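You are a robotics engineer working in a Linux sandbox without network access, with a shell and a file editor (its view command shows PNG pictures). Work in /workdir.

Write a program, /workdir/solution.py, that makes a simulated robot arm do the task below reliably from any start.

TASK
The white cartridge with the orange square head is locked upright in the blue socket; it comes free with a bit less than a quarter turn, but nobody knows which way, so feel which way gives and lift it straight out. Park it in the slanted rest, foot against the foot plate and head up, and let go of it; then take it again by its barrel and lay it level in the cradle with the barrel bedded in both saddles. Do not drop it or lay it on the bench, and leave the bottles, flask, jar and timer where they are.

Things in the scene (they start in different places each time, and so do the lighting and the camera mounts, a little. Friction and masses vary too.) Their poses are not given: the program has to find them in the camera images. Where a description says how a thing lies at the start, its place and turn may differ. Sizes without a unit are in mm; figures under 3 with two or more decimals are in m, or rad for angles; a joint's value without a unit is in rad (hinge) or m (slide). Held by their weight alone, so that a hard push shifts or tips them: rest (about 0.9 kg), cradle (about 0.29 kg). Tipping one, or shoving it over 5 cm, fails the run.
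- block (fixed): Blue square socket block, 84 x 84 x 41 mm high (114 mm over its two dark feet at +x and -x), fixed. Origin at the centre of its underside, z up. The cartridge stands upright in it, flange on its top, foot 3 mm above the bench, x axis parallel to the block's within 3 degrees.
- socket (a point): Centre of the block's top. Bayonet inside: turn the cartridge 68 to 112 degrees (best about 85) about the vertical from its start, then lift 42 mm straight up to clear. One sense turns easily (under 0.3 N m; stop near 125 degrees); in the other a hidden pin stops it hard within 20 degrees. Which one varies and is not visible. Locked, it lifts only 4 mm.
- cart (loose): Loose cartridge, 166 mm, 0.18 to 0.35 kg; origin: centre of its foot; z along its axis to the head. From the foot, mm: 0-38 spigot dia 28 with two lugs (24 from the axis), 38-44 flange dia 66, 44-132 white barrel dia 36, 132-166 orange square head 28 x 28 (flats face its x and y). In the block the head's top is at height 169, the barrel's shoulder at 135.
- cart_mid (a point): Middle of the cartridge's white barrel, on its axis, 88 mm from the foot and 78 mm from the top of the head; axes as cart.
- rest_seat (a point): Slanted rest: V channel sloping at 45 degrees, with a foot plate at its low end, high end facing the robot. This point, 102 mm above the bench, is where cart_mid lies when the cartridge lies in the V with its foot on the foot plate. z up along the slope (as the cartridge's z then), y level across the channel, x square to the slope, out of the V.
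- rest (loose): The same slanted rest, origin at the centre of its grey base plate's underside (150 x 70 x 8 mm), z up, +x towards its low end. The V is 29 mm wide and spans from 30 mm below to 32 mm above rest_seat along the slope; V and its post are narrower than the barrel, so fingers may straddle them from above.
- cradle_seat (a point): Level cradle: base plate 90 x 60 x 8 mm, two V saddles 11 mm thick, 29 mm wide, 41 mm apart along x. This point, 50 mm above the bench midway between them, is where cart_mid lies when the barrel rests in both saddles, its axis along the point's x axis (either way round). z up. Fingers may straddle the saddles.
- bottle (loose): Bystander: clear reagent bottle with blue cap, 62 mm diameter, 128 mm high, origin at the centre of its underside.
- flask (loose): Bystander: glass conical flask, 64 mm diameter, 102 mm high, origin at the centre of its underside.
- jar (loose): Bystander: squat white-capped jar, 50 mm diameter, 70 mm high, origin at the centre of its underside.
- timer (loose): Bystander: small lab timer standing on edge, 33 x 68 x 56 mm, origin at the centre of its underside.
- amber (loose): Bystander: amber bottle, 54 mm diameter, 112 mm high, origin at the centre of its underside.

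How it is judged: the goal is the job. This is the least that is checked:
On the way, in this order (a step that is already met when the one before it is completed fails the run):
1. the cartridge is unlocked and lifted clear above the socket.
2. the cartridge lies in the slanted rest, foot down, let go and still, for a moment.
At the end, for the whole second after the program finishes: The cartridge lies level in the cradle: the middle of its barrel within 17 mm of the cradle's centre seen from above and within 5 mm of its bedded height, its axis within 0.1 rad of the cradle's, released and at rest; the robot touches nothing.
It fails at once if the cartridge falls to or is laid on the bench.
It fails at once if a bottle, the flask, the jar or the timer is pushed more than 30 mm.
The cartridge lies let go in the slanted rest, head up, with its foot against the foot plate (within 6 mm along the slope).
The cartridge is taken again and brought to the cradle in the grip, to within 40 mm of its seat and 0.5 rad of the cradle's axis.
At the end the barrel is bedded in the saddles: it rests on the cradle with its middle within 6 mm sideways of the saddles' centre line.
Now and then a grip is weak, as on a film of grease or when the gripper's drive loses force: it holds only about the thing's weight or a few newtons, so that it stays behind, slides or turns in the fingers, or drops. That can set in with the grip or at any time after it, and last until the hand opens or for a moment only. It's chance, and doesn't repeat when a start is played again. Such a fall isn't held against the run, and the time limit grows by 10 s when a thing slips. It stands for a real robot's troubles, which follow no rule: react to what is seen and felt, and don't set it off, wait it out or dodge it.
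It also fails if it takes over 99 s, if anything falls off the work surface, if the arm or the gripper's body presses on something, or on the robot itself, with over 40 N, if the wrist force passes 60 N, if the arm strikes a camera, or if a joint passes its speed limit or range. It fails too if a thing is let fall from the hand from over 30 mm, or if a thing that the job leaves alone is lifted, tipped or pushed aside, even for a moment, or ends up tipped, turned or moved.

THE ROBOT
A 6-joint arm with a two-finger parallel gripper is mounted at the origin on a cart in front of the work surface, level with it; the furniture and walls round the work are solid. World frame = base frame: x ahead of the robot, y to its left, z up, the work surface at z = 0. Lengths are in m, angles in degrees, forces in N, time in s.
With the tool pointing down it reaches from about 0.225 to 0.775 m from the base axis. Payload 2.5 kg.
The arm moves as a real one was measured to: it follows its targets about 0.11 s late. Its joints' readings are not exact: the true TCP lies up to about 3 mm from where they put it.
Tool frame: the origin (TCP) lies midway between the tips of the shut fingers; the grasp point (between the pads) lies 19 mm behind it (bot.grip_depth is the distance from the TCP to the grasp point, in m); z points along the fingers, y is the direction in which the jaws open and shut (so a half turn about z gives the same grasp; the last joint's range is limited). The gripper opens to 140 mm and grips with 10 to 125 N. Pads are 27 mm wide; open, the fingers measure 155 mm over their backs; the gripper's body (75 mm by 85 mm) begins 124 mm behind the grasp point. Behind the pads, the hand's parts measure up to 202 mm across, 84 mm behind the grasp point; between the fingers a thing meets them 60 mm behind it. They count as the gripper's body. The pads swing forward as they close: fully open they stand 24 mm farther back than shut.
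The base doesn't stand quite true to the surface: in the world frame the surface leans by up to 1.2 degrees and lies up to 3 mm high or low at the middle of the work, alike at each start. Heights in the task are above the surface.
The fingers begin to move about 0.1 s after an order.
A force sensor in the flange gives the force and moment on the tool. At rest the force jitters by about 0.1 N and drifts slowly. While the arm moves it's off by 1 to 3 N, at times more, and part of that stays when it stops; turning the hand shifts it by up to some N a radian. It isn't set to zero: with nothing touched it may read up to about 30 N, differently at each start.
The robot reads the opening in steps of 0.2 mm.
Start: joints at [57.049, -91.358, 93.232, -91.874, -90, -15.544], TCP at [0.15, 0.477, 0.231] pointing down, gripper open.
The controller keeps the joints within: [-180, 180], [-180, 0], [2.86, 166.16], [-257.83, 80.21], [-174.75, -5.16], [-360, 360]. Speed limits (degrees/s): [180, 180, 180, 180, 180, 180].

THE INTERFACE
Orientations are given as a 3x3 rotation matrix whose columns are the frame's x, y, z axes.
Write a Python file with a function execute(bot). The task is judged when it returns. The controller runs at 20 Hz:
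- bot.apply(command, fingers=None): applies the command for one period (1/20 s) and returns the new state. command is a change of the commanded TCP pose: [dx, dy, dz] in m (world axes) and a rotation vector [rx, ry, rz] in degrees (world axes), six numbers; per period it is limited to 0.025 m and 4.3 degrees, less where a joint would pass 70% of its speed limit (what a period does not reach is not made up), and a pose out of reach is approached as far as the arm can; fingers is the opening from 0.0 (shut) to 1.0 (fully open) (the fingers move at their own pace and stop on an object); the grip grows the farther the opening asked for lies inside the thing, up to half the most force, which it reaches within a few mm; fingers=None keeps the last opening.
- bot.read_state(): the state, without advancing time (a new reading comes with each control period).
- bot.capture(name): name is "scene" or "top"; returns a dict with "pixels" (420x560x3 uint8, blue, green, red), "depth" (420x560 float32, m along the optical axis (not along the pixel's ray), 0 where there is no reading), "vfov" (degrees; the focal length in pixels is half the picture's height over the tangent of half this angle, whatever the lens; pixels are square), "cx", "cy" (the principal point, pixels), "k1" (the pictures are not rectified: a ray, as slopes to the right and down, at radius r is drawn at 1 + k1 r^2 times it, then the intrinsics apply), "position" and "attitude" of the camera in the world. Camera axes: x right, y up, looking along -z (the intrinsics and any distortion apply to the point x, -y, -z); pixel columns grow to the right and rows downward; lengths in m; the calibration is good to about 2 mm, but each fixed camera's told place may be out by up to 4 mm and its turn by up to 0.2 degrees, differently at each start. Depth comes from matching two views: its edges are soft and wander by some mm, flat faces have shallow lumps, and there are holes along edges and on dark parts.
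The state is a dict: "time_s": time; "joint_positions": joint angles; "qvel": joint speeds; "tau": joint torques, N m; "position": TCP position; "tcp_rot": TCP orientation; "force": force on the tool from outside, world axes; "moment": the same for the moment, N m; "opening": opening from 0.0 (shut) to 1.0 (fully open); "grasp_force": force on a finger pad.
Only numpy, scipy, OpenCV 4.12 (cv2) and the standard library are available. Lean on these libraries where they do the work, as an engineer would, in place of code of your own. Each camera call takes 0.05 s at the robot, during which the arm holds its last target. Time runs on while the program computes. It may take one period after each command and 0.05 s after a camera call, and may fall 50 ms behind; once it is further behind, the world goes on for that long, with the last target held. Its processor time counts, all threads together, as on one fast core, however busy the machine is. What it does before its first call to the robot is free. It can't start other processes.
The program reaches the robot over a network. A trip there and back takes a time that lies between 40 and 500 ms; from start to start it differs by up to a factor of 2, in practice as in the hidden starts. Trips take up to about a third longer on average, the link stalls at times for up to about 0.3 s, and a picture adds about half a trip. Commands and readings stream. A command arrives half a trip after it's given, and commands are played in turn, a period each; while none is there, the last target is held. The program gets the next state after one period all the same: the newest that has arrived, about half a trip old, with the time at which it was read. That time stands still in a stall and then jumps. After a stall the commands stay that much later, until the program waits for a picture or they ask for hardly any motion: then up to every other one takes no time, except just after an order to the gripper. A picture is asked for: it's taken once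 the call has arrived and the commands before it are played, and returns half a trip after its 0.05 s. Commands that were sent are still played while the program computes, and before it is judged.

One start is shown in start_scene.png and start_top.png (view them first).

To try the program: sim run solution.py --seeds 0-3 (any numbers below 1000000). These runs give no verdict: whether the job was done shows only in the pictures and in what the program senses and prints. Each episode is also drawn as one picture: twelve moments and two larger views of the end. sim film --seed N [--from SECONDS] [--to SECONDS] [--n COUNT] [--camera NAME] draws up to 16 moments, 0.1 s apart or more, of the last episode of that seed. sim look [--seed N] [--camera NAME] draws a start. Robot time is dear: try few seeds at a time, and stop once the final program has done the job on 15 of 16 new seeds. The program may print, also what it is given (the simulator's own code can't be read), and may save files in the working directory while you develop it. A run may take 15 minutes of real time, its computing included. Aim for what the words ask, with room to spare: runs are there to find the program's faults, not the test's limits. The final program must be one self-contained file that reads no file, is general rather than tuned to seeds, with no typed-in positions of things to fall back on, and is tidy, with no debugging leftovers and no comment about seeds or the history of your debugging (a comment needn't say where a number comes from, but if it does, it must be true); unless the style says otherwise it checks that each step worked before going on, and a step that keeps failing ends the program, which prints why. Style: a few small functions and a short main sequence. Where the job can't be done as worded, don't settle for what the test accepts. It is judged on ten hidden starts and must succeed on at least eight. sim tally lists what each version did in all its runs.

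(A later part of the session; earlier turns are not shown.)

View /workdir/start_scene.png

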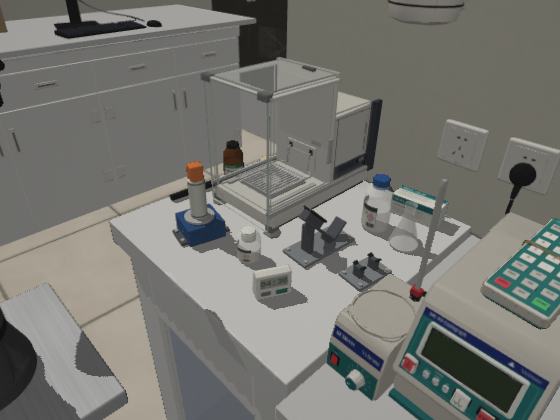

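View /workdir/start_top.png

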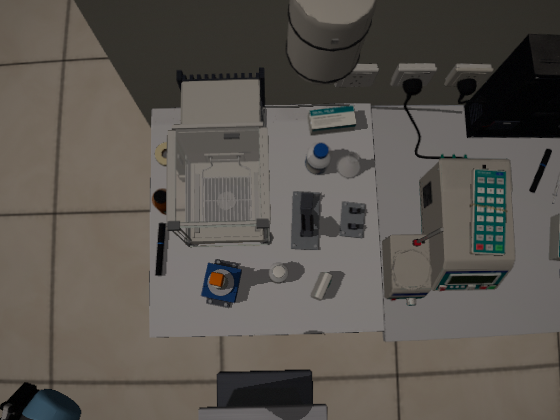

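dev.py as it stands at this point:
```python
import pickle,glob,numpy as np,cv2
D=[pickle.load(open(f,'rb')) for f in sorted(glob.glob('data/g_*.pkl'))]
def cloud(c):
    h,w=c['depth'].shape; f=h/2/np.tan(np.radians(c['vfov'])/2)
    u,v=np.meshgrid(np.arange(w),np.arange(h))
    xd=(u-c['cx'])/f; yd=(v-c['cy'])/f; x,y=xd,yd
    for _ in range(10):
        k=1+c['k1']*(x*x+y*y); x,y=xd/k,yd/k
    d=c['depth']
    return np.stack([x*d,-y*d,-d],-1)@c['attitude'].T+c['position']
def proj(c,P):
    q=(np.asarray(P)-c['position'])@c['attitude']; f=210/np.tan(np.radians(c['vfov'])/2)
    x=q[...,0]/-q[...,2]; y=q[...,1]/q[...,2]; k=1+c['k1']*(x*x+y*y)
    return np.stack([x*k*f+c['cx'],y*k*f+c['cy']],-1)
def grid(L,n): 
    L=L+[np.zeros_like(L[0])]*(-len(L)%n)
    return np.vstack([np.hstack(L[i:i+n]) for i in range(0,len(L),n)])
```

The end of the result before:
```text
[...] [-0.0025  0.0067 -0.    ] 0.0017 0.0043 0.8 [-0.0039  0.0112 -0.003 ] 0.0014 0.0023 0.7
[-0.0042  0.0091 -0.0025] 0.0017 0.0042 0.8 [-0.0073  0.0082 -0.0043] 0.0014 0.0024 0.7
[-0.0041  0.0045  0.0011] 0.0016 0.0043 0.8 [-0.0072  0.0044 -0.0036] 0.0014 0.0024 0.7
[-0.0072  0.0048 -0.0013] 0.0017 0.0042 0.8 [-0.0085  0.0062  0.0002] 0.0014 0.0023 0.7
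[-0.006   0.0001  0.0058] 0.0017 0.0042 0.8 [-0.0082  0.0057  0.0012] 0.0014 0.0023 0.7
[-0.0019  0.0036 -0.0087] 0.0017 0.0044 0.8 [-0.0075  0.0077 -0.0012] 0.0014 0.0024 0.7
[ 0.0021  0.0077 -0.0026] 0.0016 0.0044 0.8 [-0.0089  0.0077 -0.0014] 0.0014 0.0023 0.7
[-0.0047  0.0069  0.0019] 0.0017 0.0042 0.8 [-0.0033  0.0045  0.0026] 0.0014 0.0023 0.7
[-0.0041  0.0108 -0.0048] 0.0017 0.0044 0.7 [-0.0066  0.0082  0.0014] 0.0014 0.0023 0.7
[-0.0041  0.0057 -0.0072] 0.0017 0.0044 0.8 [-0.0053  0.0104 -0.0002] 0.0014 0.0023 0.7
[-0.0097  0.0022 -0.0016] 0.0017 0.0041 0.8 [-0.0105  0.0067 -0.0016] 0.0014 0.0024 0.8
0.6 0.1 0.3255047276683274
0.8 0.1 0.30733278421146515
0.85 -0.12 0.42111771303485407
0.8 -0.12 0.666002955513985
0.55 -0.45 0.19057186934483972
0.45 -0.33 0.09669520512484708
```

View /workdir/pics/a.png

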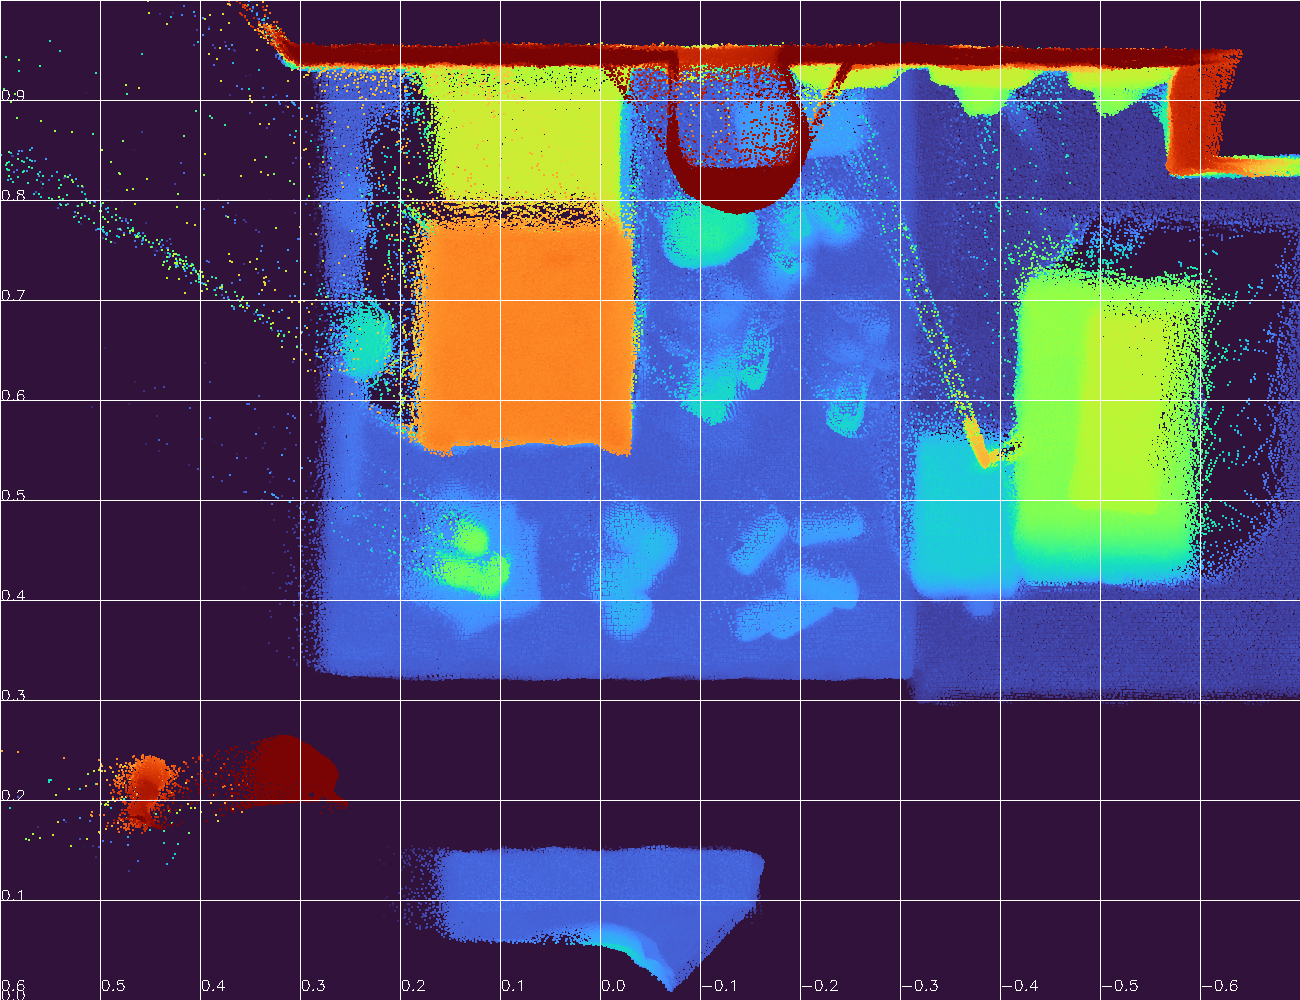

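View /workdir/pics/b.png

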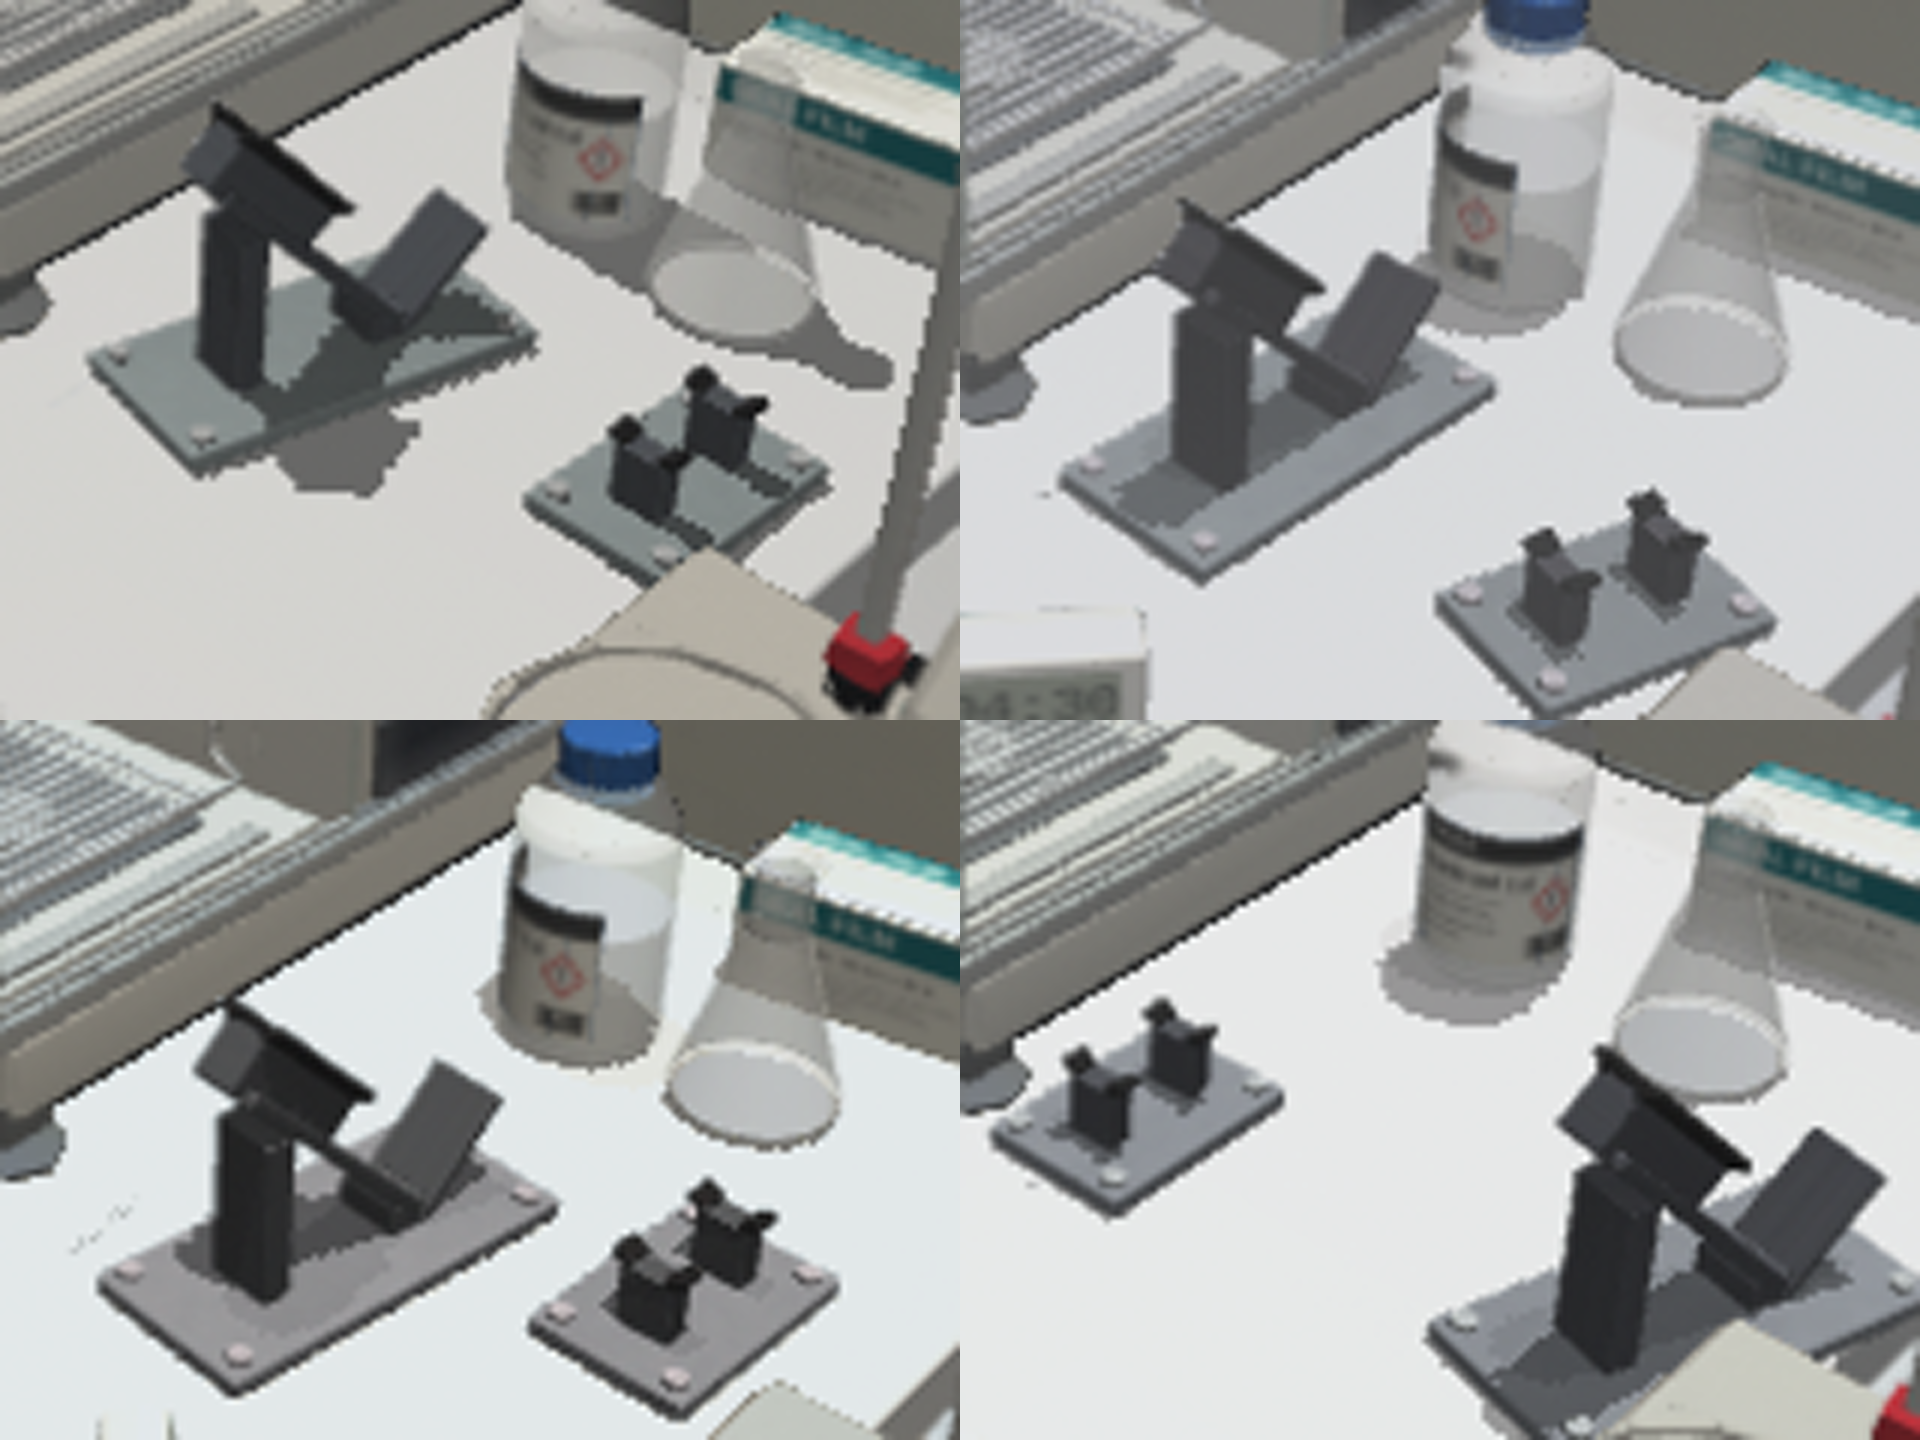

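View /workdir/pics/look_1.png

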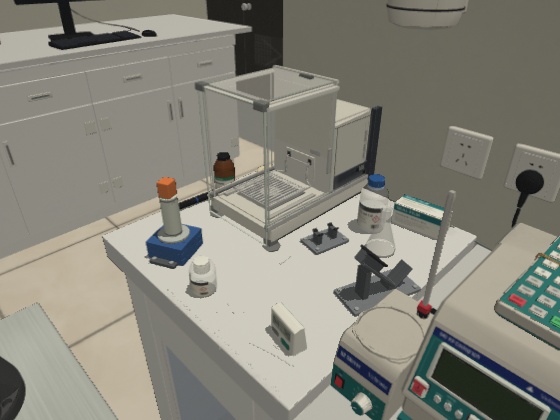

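```bash
cd /workdir; cat > t1.py <<'E'
from dev import *
def ortho(c,img,x,y,yaw,z,nx,ny,s):
    a,b=np.meshgrid((np.arange(nx)-(nx-1)/2)*s,(np.arange(ny)-(ny-1)/2)*s,indexing='ij')
    X=x+a*np.cos(yaw)-b*np.sin(yaw);Y=y+a*np.sin(yaw)+b*np.cos(yaw)
    uv=proj(c,np.stack([X,Y,z-.001-.0055*(X-.55)+.0068*Y],-1)).astype('f4')
    return cv2.remap(img,uv[...,0],uv[...,1],cv2.INTER_CUBIC),X,Y
def tpl(l,w,dark):
    a,b=np.meshgrid(np.arange(-l/2-9,l/2+10,2),np.arange(-w/2-9,w/2+10,2),indexing='ij')
    T=np.where((abs(a)<l/2)&(abs(b)<w/2),.55,1.); T[dark(a,b)]=.25; return T.astype('f4')
M={'rest':(tpl(150,70,lambda a,b:(a>-45)&(a<70)&(abs(b)<15)),.008),'cradle':(tpl(90,60,lambda a,b:(abs(abs(a-3)-20)<8)&(abs(b)<14)),.008),
'block':(tpl(84,84,lambda a,b:(np.maximum(abs(a),abs(b))<42)&(np.hypot(a,b)>33)),.041)}
rows=[]
for n,(T,z) in M.items():
  L=[]
  for d in D:
    c=d['top'][0];p=c['pixels'].astype('f4');g=p.mean(2)
    if n=='block': g=1-np.clip((p[...,0]-p[...,2])/(p[...,0]+p[...,2]+20),0,1)
    best=(-1,)
    for yaw in np.radians(np.arange(-45,45,2)):
        o,X,Y=ortho(c,g,.55,0,yaw,z,300,360,.002)
        r=cv2.matchTemplate(o,T,cv2.TM_CCOEFF if n=='block' else cv2.TM_CCOEFF_NORMED);i,j=np.unravel_index(r.argmax(),r.shape)
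        sl=np.s_[i:i+T.shape[0],j:j+T.shape[1]]
        best=max(best,(r.max(),X[sl].mean(),Y[sl].mean(),yaw))
    print(n,np.round(best[:3],3),np.degrees(best[3]).round())
    L.append(np.clip(1.7*ortho(c,p,*best[1:],z,{'rest':340,'cradle':220,'block':260}[n],200,.0005)[0],0,255))
  rows.append(grid(L+[np.mean(L,0)],7))
cv2.imwrite('pics/a.png',np.vstack(rows))
E
python3 t1.py
```

View /workdir/pics/a.png

```text
rest [ 0.905  0.664 -0.164] -17.0
rest [ 0.866  0.638 -0.12 ] -13.0
rest [ 0.911  0.612 -0.253] -19.0
rest [ 0.927  0.648 -0.132] -7.0
rest [ 0.882  0.632 -0.11 ] -19.0
rest [ 0.861  0.627 -0.117] -3.0
rest [ 0.901  0.603 -0.138] -7.0
rest [ 0.872  0.65  -0.27 ] -9.0
rest [ 0.917  0.635 -0.112] -9.0
rest [ 0.944  0.623 -0.115] -19.0
rest [ 0.859  0.641 -0.267] -17.0
rest [ 0.841  0.594 -0.216] -5.0
cradle [ 0.906  0.603 -0.248] -7.0
cradle [ 0.905  0.668 -0.255] -3.0
cradle [ 0.941  0.664 -0.081] -11.0
cradle [ 0.884  0.619 -0.278] -17.0
cradle [ 0.843  0.619 -0.236] -7.0
cradle [ 0.861  0.626 -0.248] -19.0
cradle [ 0.905  0.657 -0.24 ] -3.0
cradle [ 0.909  0.643 -0.098] -9.0
cradle [ 0.903  0.64  -0.233] -15.0
cradle [ 0.94   0.621 -0.252] -17.0
cradle [ 0.862  0.598 -0.075] 1.0
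cradle [ 0.877  0.66  -0.099] -11.0
block [1.4868e+02 4.6000e-01 1.3100e-01] -27.0
block [1.44299e+02 4.30000e-01 1.31000e-01] -23.0
block [1.47798e+02 4.16000e-01 1.18000e-01] 27.0
block [1.57725e+02 4.33000e-01 1.02000e-01] 5.0
block [144.728   0.429   0.149] -23.0
block [105.304   0.461   0.13 ] -7.0
block [1.49084e+02 4.60000e-01 8.90000e-02] -13.0
block [1.5466e+02 4.4100e-01 1.1500e-01] -17.0
block [133.761   0.42    0.16 ] 15.0
block [94.084  0.466  0.12 ] -19.0
block [1.55043e+02 4.44000e-01 6.80000e-02] 17.0
block [1.52139e+02 4.17000e-01 9.00000e-02] -27.0
[ WARN:0@28.354] global loadsave.cpp:1063 imwrite_ Unsupported depth image for selected encoder is fallbacked to CV_8U.
```

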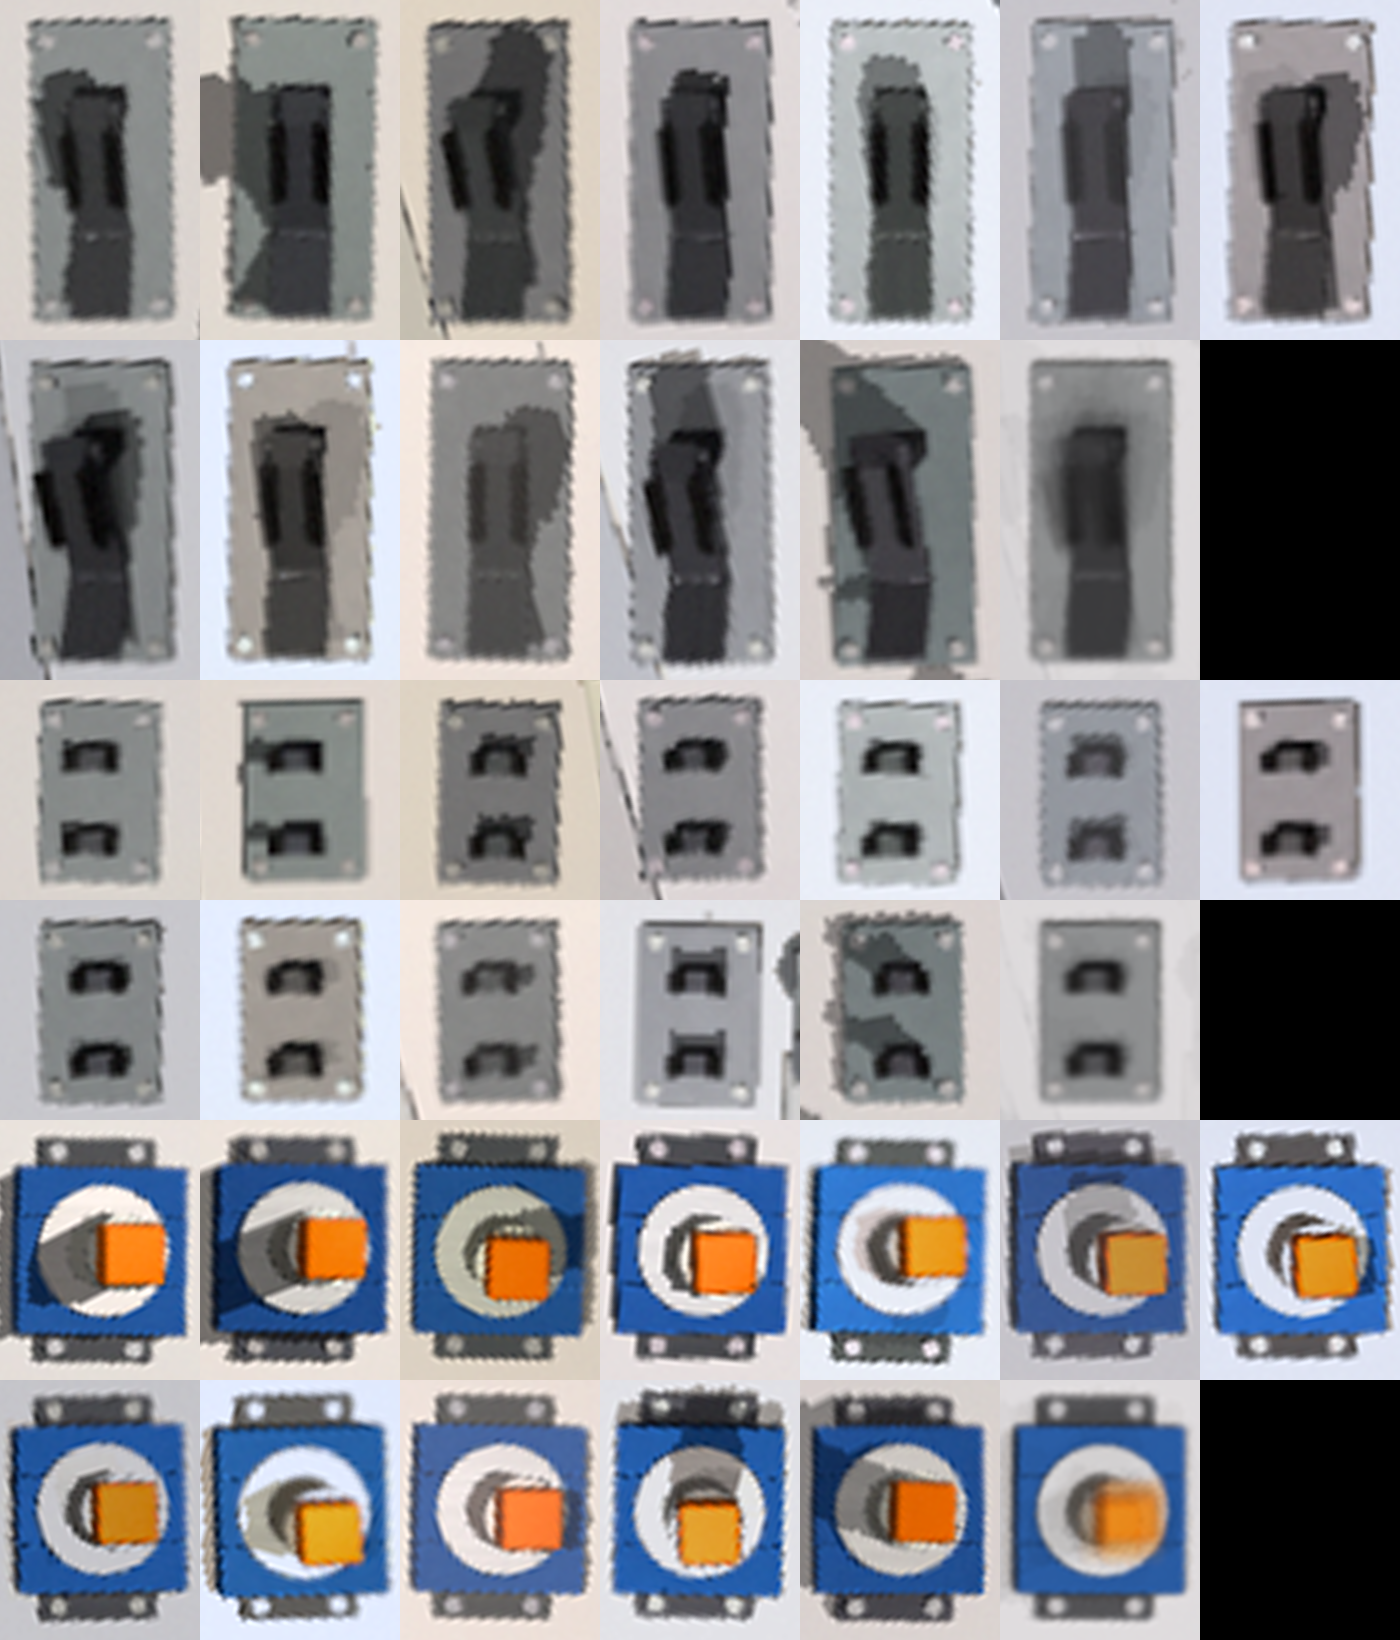

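```bash
cd /workdir; cat > t2.py <<'E'
exec(open('t1.py').read().split('rows=[]')[0])
from scipy.optimize import minimize
from scipy.ndimage import map_coordinates
from scipy.spatial.transform import Rotation as Ro
SC={'rest':(.067,.027,.010),'cradle':(.037,.022,.010),'block':(.050,.020,.010)}
def W(p,L):
    Q=L@Ro.from_euler('z',p[2]).as_matrix().T
    Q=Q@Ro.from_rotvec([.0068,.0055,0]).as_matrix().T
    return Q+[p[0],p[1],-.001-.0055*(p[0]-.55)+.0068*p[1]]
def samp(c,g,P):
    uv=proj(c,P);return map_coordinates(g,[uv[...,1],uv[...,0]],order=1)
a=np.arange(8)*np.pi/4;ring=np.c_[np.cos(a),np.sin(a),0*a]
def score(p,c,g,s):
    S=np.array([[i*s[0],j*s[1],s[2]] for i in(1,-1) for j in (1,-1)])[:,None]
    return -np.tanh((samp(c,g,W(p,S+.0015*ring))-samp(c,g,W(p,S+.0058*ring)))/.2).mean()
out={}
for n,(T,z) in M.items():
  for k,d in enumerate(D):
    c=d['top'][0];p=c['pixels'].astype('f4');g=p.mean(2)
    if n=='block': g=1-np.clip((p[...,0]-p[...,2])/(p[...,0]+p[...,2]+20),0,1)
    best=(-1,)
    for yaw in np.radians(np.arange(-30,31,3)):
        o,X,Y=ortho(c,g,.55,0,yaw,z,300,360,.002)
        r=cv2.matchTemplate(o,T,cv2.TM_CCOEFF if n=='block' else cv2.TM_CCOEFF_NORMED);i,j=np.unravel_index(r.argmax(),r.shape)
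        sl=np.s_[i:i+T.shape[0],j:j+T.shape[1]]
        best=max(best,(r.max(),X[sl].mean(),Y[sl].mean(),yaw))
    p0=np.array(best[1:]);o=[]
    for cn in ('top','scene'):
        c=d[cn][0];g=np.log(c['pixels'].mean(2)+5)
        R=(-.002,0,.002) if cn=='top' else np.arange(-.012,.0121,.002)
        st=min((p0+[i,j,0] for i in R for j in R),key=lambda p:score(p,c,g,SC[n]))
        r=minimize(score,st,(c,g,SC[n]),method='Nelder-Mead',options=dict(initial_simplex=st+np.vstack([[0,0,0],np.diag([.001,.001,.02])]),xatol=1e-5))
        x0=np.r_[r.x,SC[n][:2]]
        r2=minimize(lambda x:score(x[:3],c,g,(*x[3:],.01)),x0,method='Nelder-Mead',options=dict(initial_simplex=x0+np.vstack([[0]*5,np.diag([.001,.001,.02,.001,.001])]),xatol=1e-5))
        o+=[((r.x-p0)*[1e3,1e3,57.3]).round(1),round(r.fun,2),(r2.x[3:]*1e3).round(1)];p0=r.x;out[n,k,cn]=r.x
    print(n,k,*o)
pickle.dump(out,open('data/poses.pkl','wb'))
rows=[]
for n,yy in (('rest',-.0145),('rest',.0145),('cradle',-.0145)):
  L=[]
  for k,d in enumerate(D):
    X,Z=np.meshgrid(np.arange(-.09,.09,.0002),np.arange(.14,-.01,-.0002))
    uv=proj(d['scene'][0],W(out[n,k,'scene'],np.stack([X,0*X+yy,Z] if n=='rest' else [0*X-.026,X,Z],-1))).astype('f4')
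    L.append(cv2.remap(d['scene'][0]['pixels'],uv[...,0],uv[...,1],cv2.INTER_CUBIC))
  im=(255*(np.mean(L,0)/255)**.6).astype('u1')
  for v in range(0,900,50): im[:,v]=(0,200,0) if v!=450 else (0,0,255)
  for v in range(0,750,50): im[v]=(0,200,0) if v!=700 else (0,0,255)
  rows.append(im)
cv2.imwrite('pics/a.png',grid(rows,2))
E
python3 t2.py
```

View /workdir/pics/a.png

```text
rest 0 [ 1.2  2.3 -1.1] -0.64 [65.8 26.8] [-11.1  -6.8  -0.9] -0.4 [67.2 26.7]
rest 1 [3.1 1.9 1.4] -0.52 [66.3 26.3] [-3.1 -8.2 -1. ] -0.29 [66.9 26.4]
rest 2 [ 1.2 -2.4 -0.4] -0.77 [66.  26.9] [ -4.2 -10.7  -0.8] -0.48 [65.4 27.6]
rest 3 [ 1.6 -0.1 -0.6] -0.65 [65.9 27.6] [-8.5 -3.4 -0.3] -0.42 [66.3 27.5]
rest 4 [ 1.   0.7 -1.2] -0.58 [66.  26.8] [-5.8 -5.4 -0.1] -0.43 [66.4 27.8]
rest 5 [ 1.7  1.8 -0.8] -0.69 [66.3 27.4] [-6.  -3.5  0.4] -0.36 [67.1 25.6]
rest 6 [ 0.8 -1.  -1.5] -0.8 [65.8 26.6] [-5.3 -6.1 -0.7] -0.47 [67. 27.]
rest 7 [ 2.7 -0.3  0.5] -0.56 [65.9 27.3] [ 1.5  4.1 -0.6] -0.52 [66.8 28.2]
rest 8 [ 0.4 -0.1 -0.4] -0.88 [66.  26.8] [5.  2.7 0.2] -0.49 [66.2 26.3]
rest 9 [ 1.2 -0.8  1.3] -0.67 [65.5 26.7] [ 4.4  2.3 -0. ] -0.34 [66.  26.9]
rest 10 [3.1 0.3 2. ] -0.78 [65.7 27.1] [-5.1 -0.5 -1.1] -0.55 [66.4 25.7]
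rest 11 [ 1.8  1.1 -1.3] -0.81 [65.7 26.7] [0.7 0.8 0.8] -0.62 [65.4 27.6]
cradle 0 [ 1.2 -0.2 -1.7] -0.68 [36.8 21.7] [-1.4 -0.9 -0.6] -0.43 [36.8 20.8]
cradle 1 [1.1 2.  0.8] -0.6 [36.2 22.2] [-6.9  2.1  1.1] -0.49 [36.  22.2]
cradle 2 [ 1.4 -0.3 -0.1] -0.76 [36.4 22. ] [ 3.8 -6.2  0.6] -0.5 [36.  21.2]
cradle 3 [ 1.  -1.5 -0.8] -0.74 [36.4 22.3] [-0.4  4.3 -1.1] -0.42 [36.4 20.9]
cradle 4 [2.4 0.2 1.3] -0.63 [37.1 22.3] [-2.2  8.6 -0.9] -0.35 [36.4 21.7]
cradle 5 [ 2.4 -1.1  2.6] -0.74 [36.9 22.1] [ 0.8  3.8 -0.2] -0.62 [36.6 21.2]
cradle 6 [ 1.  -1.1  0.2] -0.81 [36.7 21.4] [-6.2 -4.   0.5] -0.55 [36.2 22.5]
cradle 7 [ 1.9 -0.2  0. ] -0.65 [36.9 21.9] [-4.  -1.7 -0.3] -0.41 [37.  21.4]
cradle 8 [ 1.  -0.2  0.7] -0.88 [37.  21.8] [ 5.2  1.6 -1. ] -0.66 [36.7 20.4]
cradle 9 [ 0.4 -1.5  1.7] -0.7 [36.7 21.7] [4.2 0.7 0.1] -0.49 [36.9 21.1]
cradle 10 [ 2.6  0.2 -0.3] -0.82 [37.3 21.7] [-3.6  2.2 -1.2] -0.52 [38.  21.6]
cradle 11 [3.  1.5 1.5] -0.84 [37.  21.5] [ 0.8 -0.7 -1.6] -0.64 [37.2 20.3]
block 0 [ 1.1  1.4 -0.7] -0.99 [49.8 20. ] [-0.9  3.7 -0.8] -0.74 [49.6 18.9]
block 1 [ 0.6  0.9 -0. ] -0.98 [49.7 20.1] [-6.2  2.   0.4] -0.78 [49.2 19.1]
block 2 [ 0.3  0.9 -1.1] -0.98 [49.3 20.5] [ 3.  -2.5  2. ] -0.66 [49.5 19.3]
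block 3 [-0.7  1.8 -1.6] -0.99 [49.9 20.1] [1.4 2.7 0.2] -0.59 [49.9 20.8]
block 4 [ 1.1  1.2 -0.2] -0.99 [49.4 20.1] [ 0.7  2.1 -0. ] -0.73 [49.  19.2]
block 5 [-0.3  0.9 -0.8] -0.99 [50.2 19.9] [ 3.2  4.1 -1. ] -0.47 [52.3 20.1]
block 6 [-1.   1.6 -0.5] -0.99 [49.5 19.6] [3.3 0.6 1.2] -0.48 [50.6 20.3]
block 7 [ 1.2  2.  -0.4] -0.99 [49.6 20.1] [-4.  -1.2 -0.7] -0.49 [49.5 19.5]
block 8 [ 0.3  2.  -1.3] -0.99 [49.9 20.2] [ 3.2  1.7 -1.3] -0.58 [48.8 20.9]
block 9 [0.7 0.2 1.2] -0.97 [50.  19.8] [ 3.   4.7 -0.9] -0.43 [49.7 19. ]
block 10 [0.6 1.9 0.3] -0.99 [49.9 20.2] [-4.5  1.4 -3.2] -0.59 [51.  21.6]
block 11 [-0.4  0.4  0. ] -0.99 [49.9 19.6] [ 0.7  0.4 -0.4] -0.83 [49.9 18.7]
```

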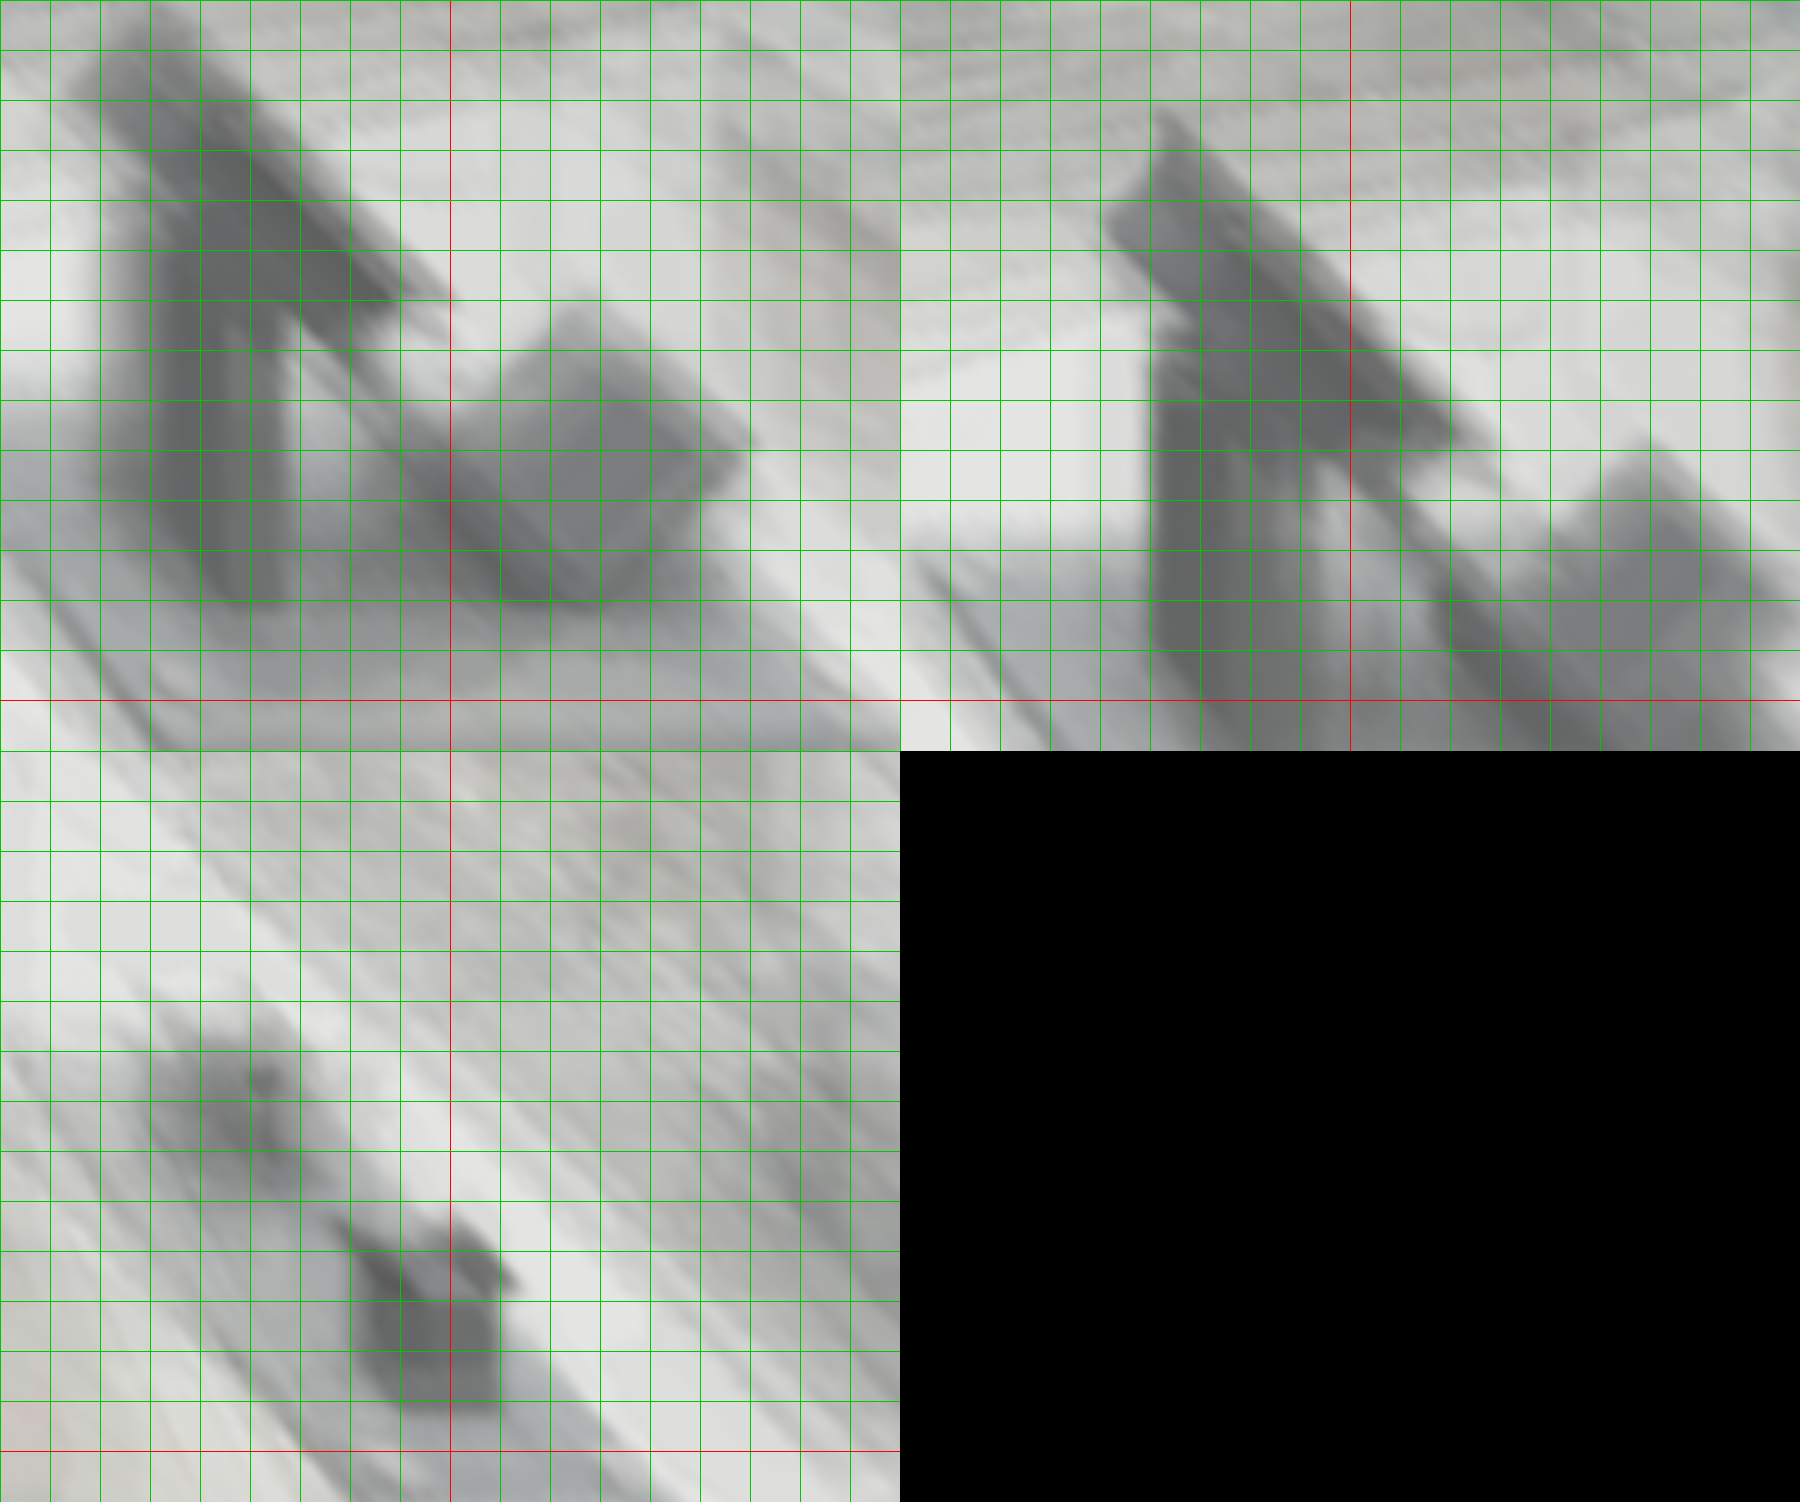

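```bash
cd /workdir; cat > t3.py <<'E'
exec(open('t2.py').read().split('out={}')[0])
out=pickle.load(open('data/poses.pkl','rb'))
rows=[]
for n,yy,cn,ks in (('rest',-.0145,'scene',(7,8,9,11)),('rest',.0145,'scene',(7,8,9,11)),('cradle',-.0145,'scene',(5,8,9,11)),('rest',.071,'top',range(12))):
  L=[]
  for k in ks:
    d=D[k]
    X,Z=np.meshgrid(np.arange(-.09,.09,.0002),np.arange(.14,-.01,-.0002))
    P=[X,0*X+yy,Z] if n=='rest' else [0*X-.026,X,Z]
    if cn=='top':P=[X,Z-.07,0*X+yy]
    uv=proj(d[cn][0],W(out[n,k,cn],np.stack(P,-1))).astype('f4')
    L.append(cv2.remap(d[cn][0]['pixels'],uv[...,0],uv[...,1],cv2.INTER_CUBIC))
  im=(np.mean(L,0)*(1.8 if cn=='top' else 1.1)).clip(0,255).astype('u1')
  for v in range(0,900,50): im[:,v]=(0,200,0) if v!=450 else (0,0,255)
  for v in range(0,750,50): im[v]=(0,200,0) if v!=700 else (0,0,255)
  rows.append(im)
cv2.imwrite('pics/a.png',grid(rows,2))
E
python3 t3.py
```

View /workdir/pics/a.png

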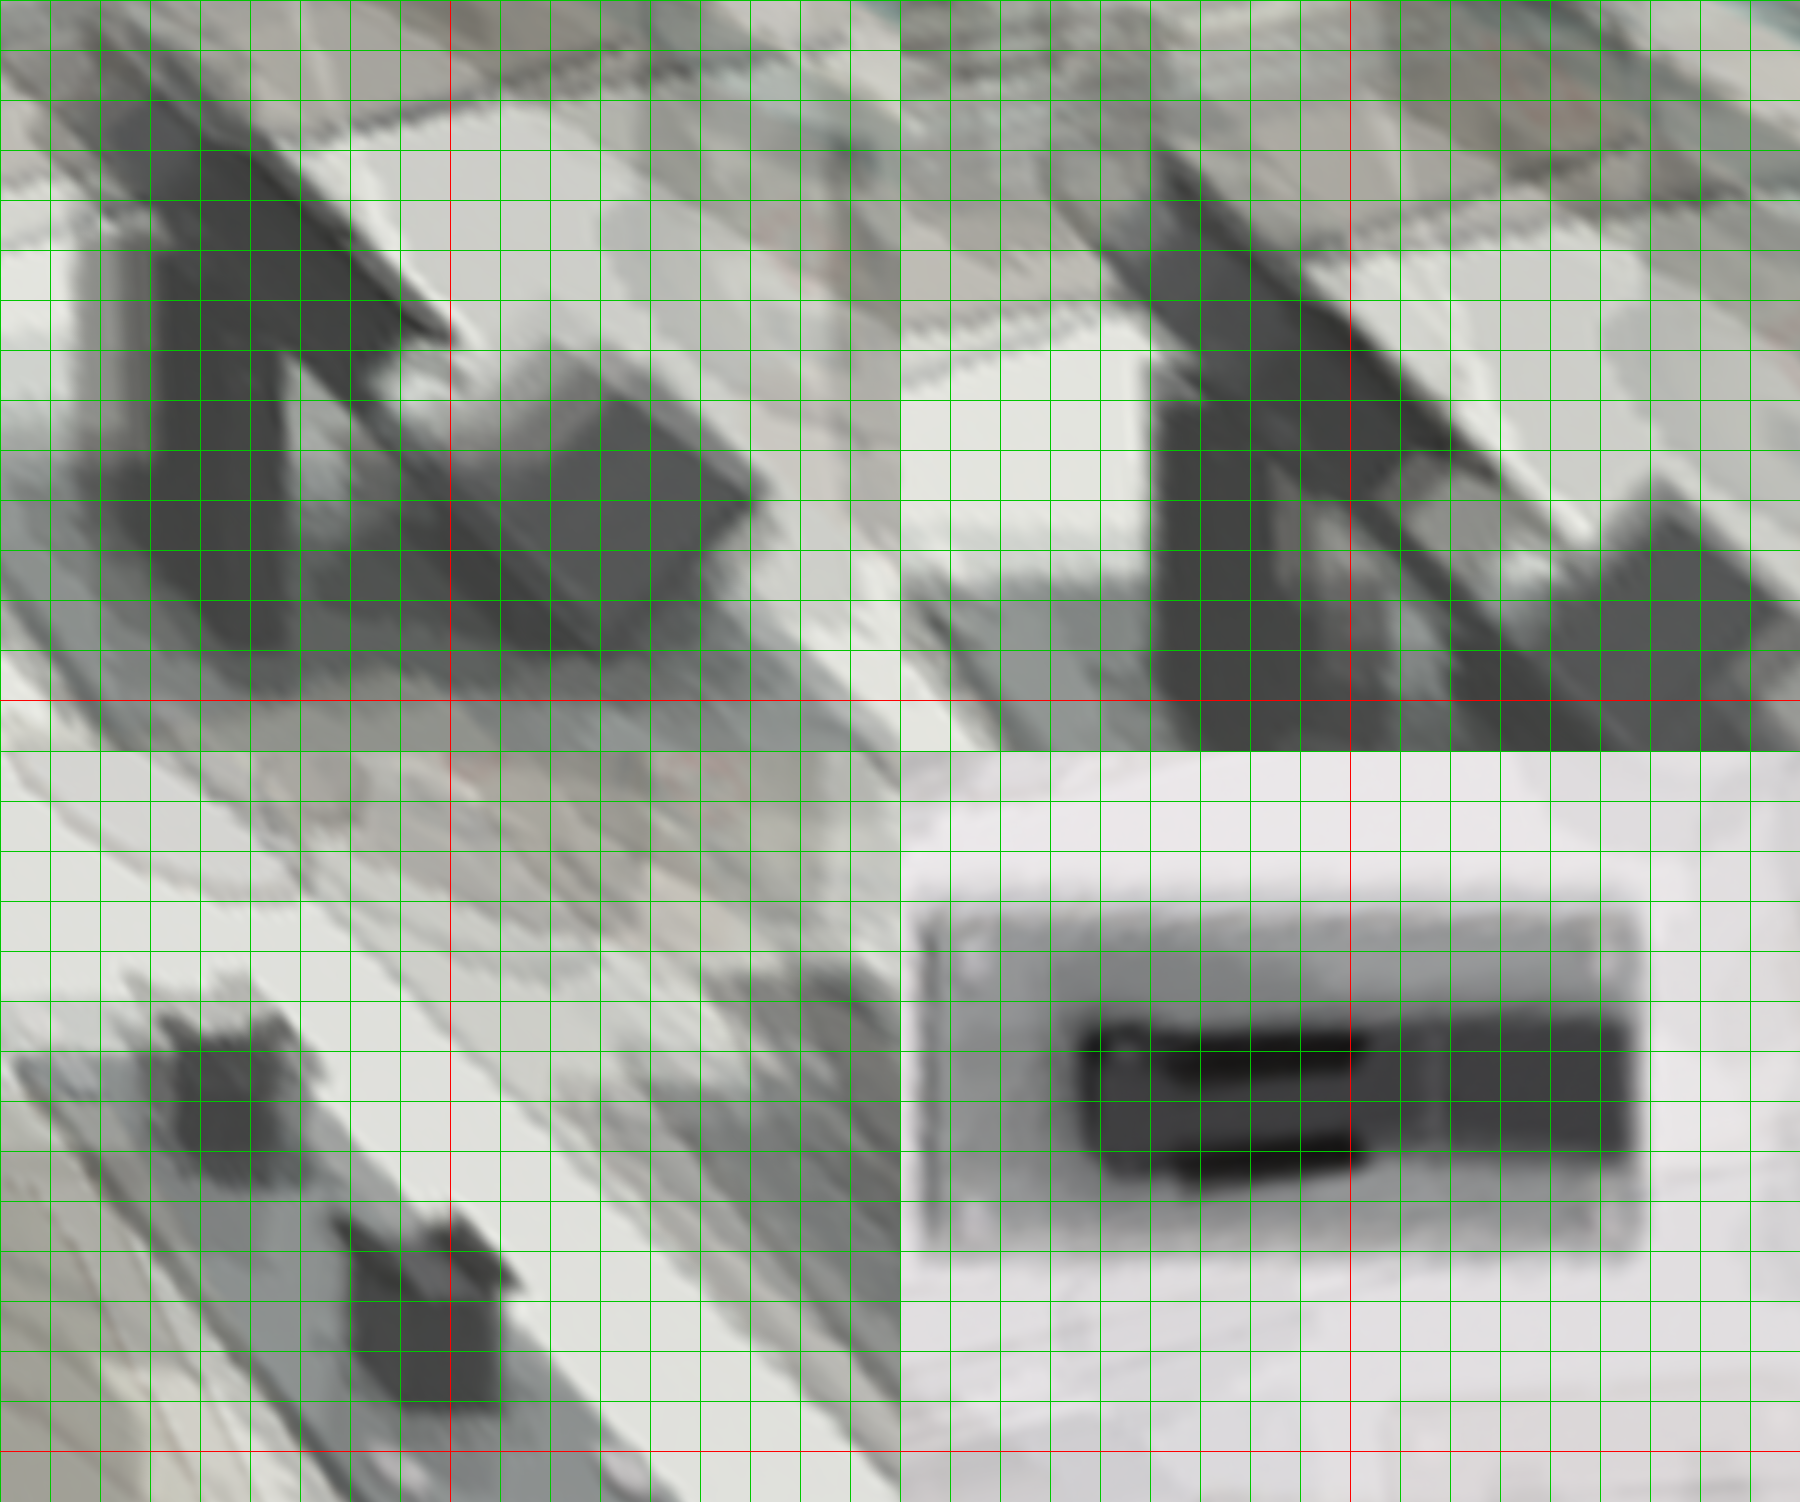

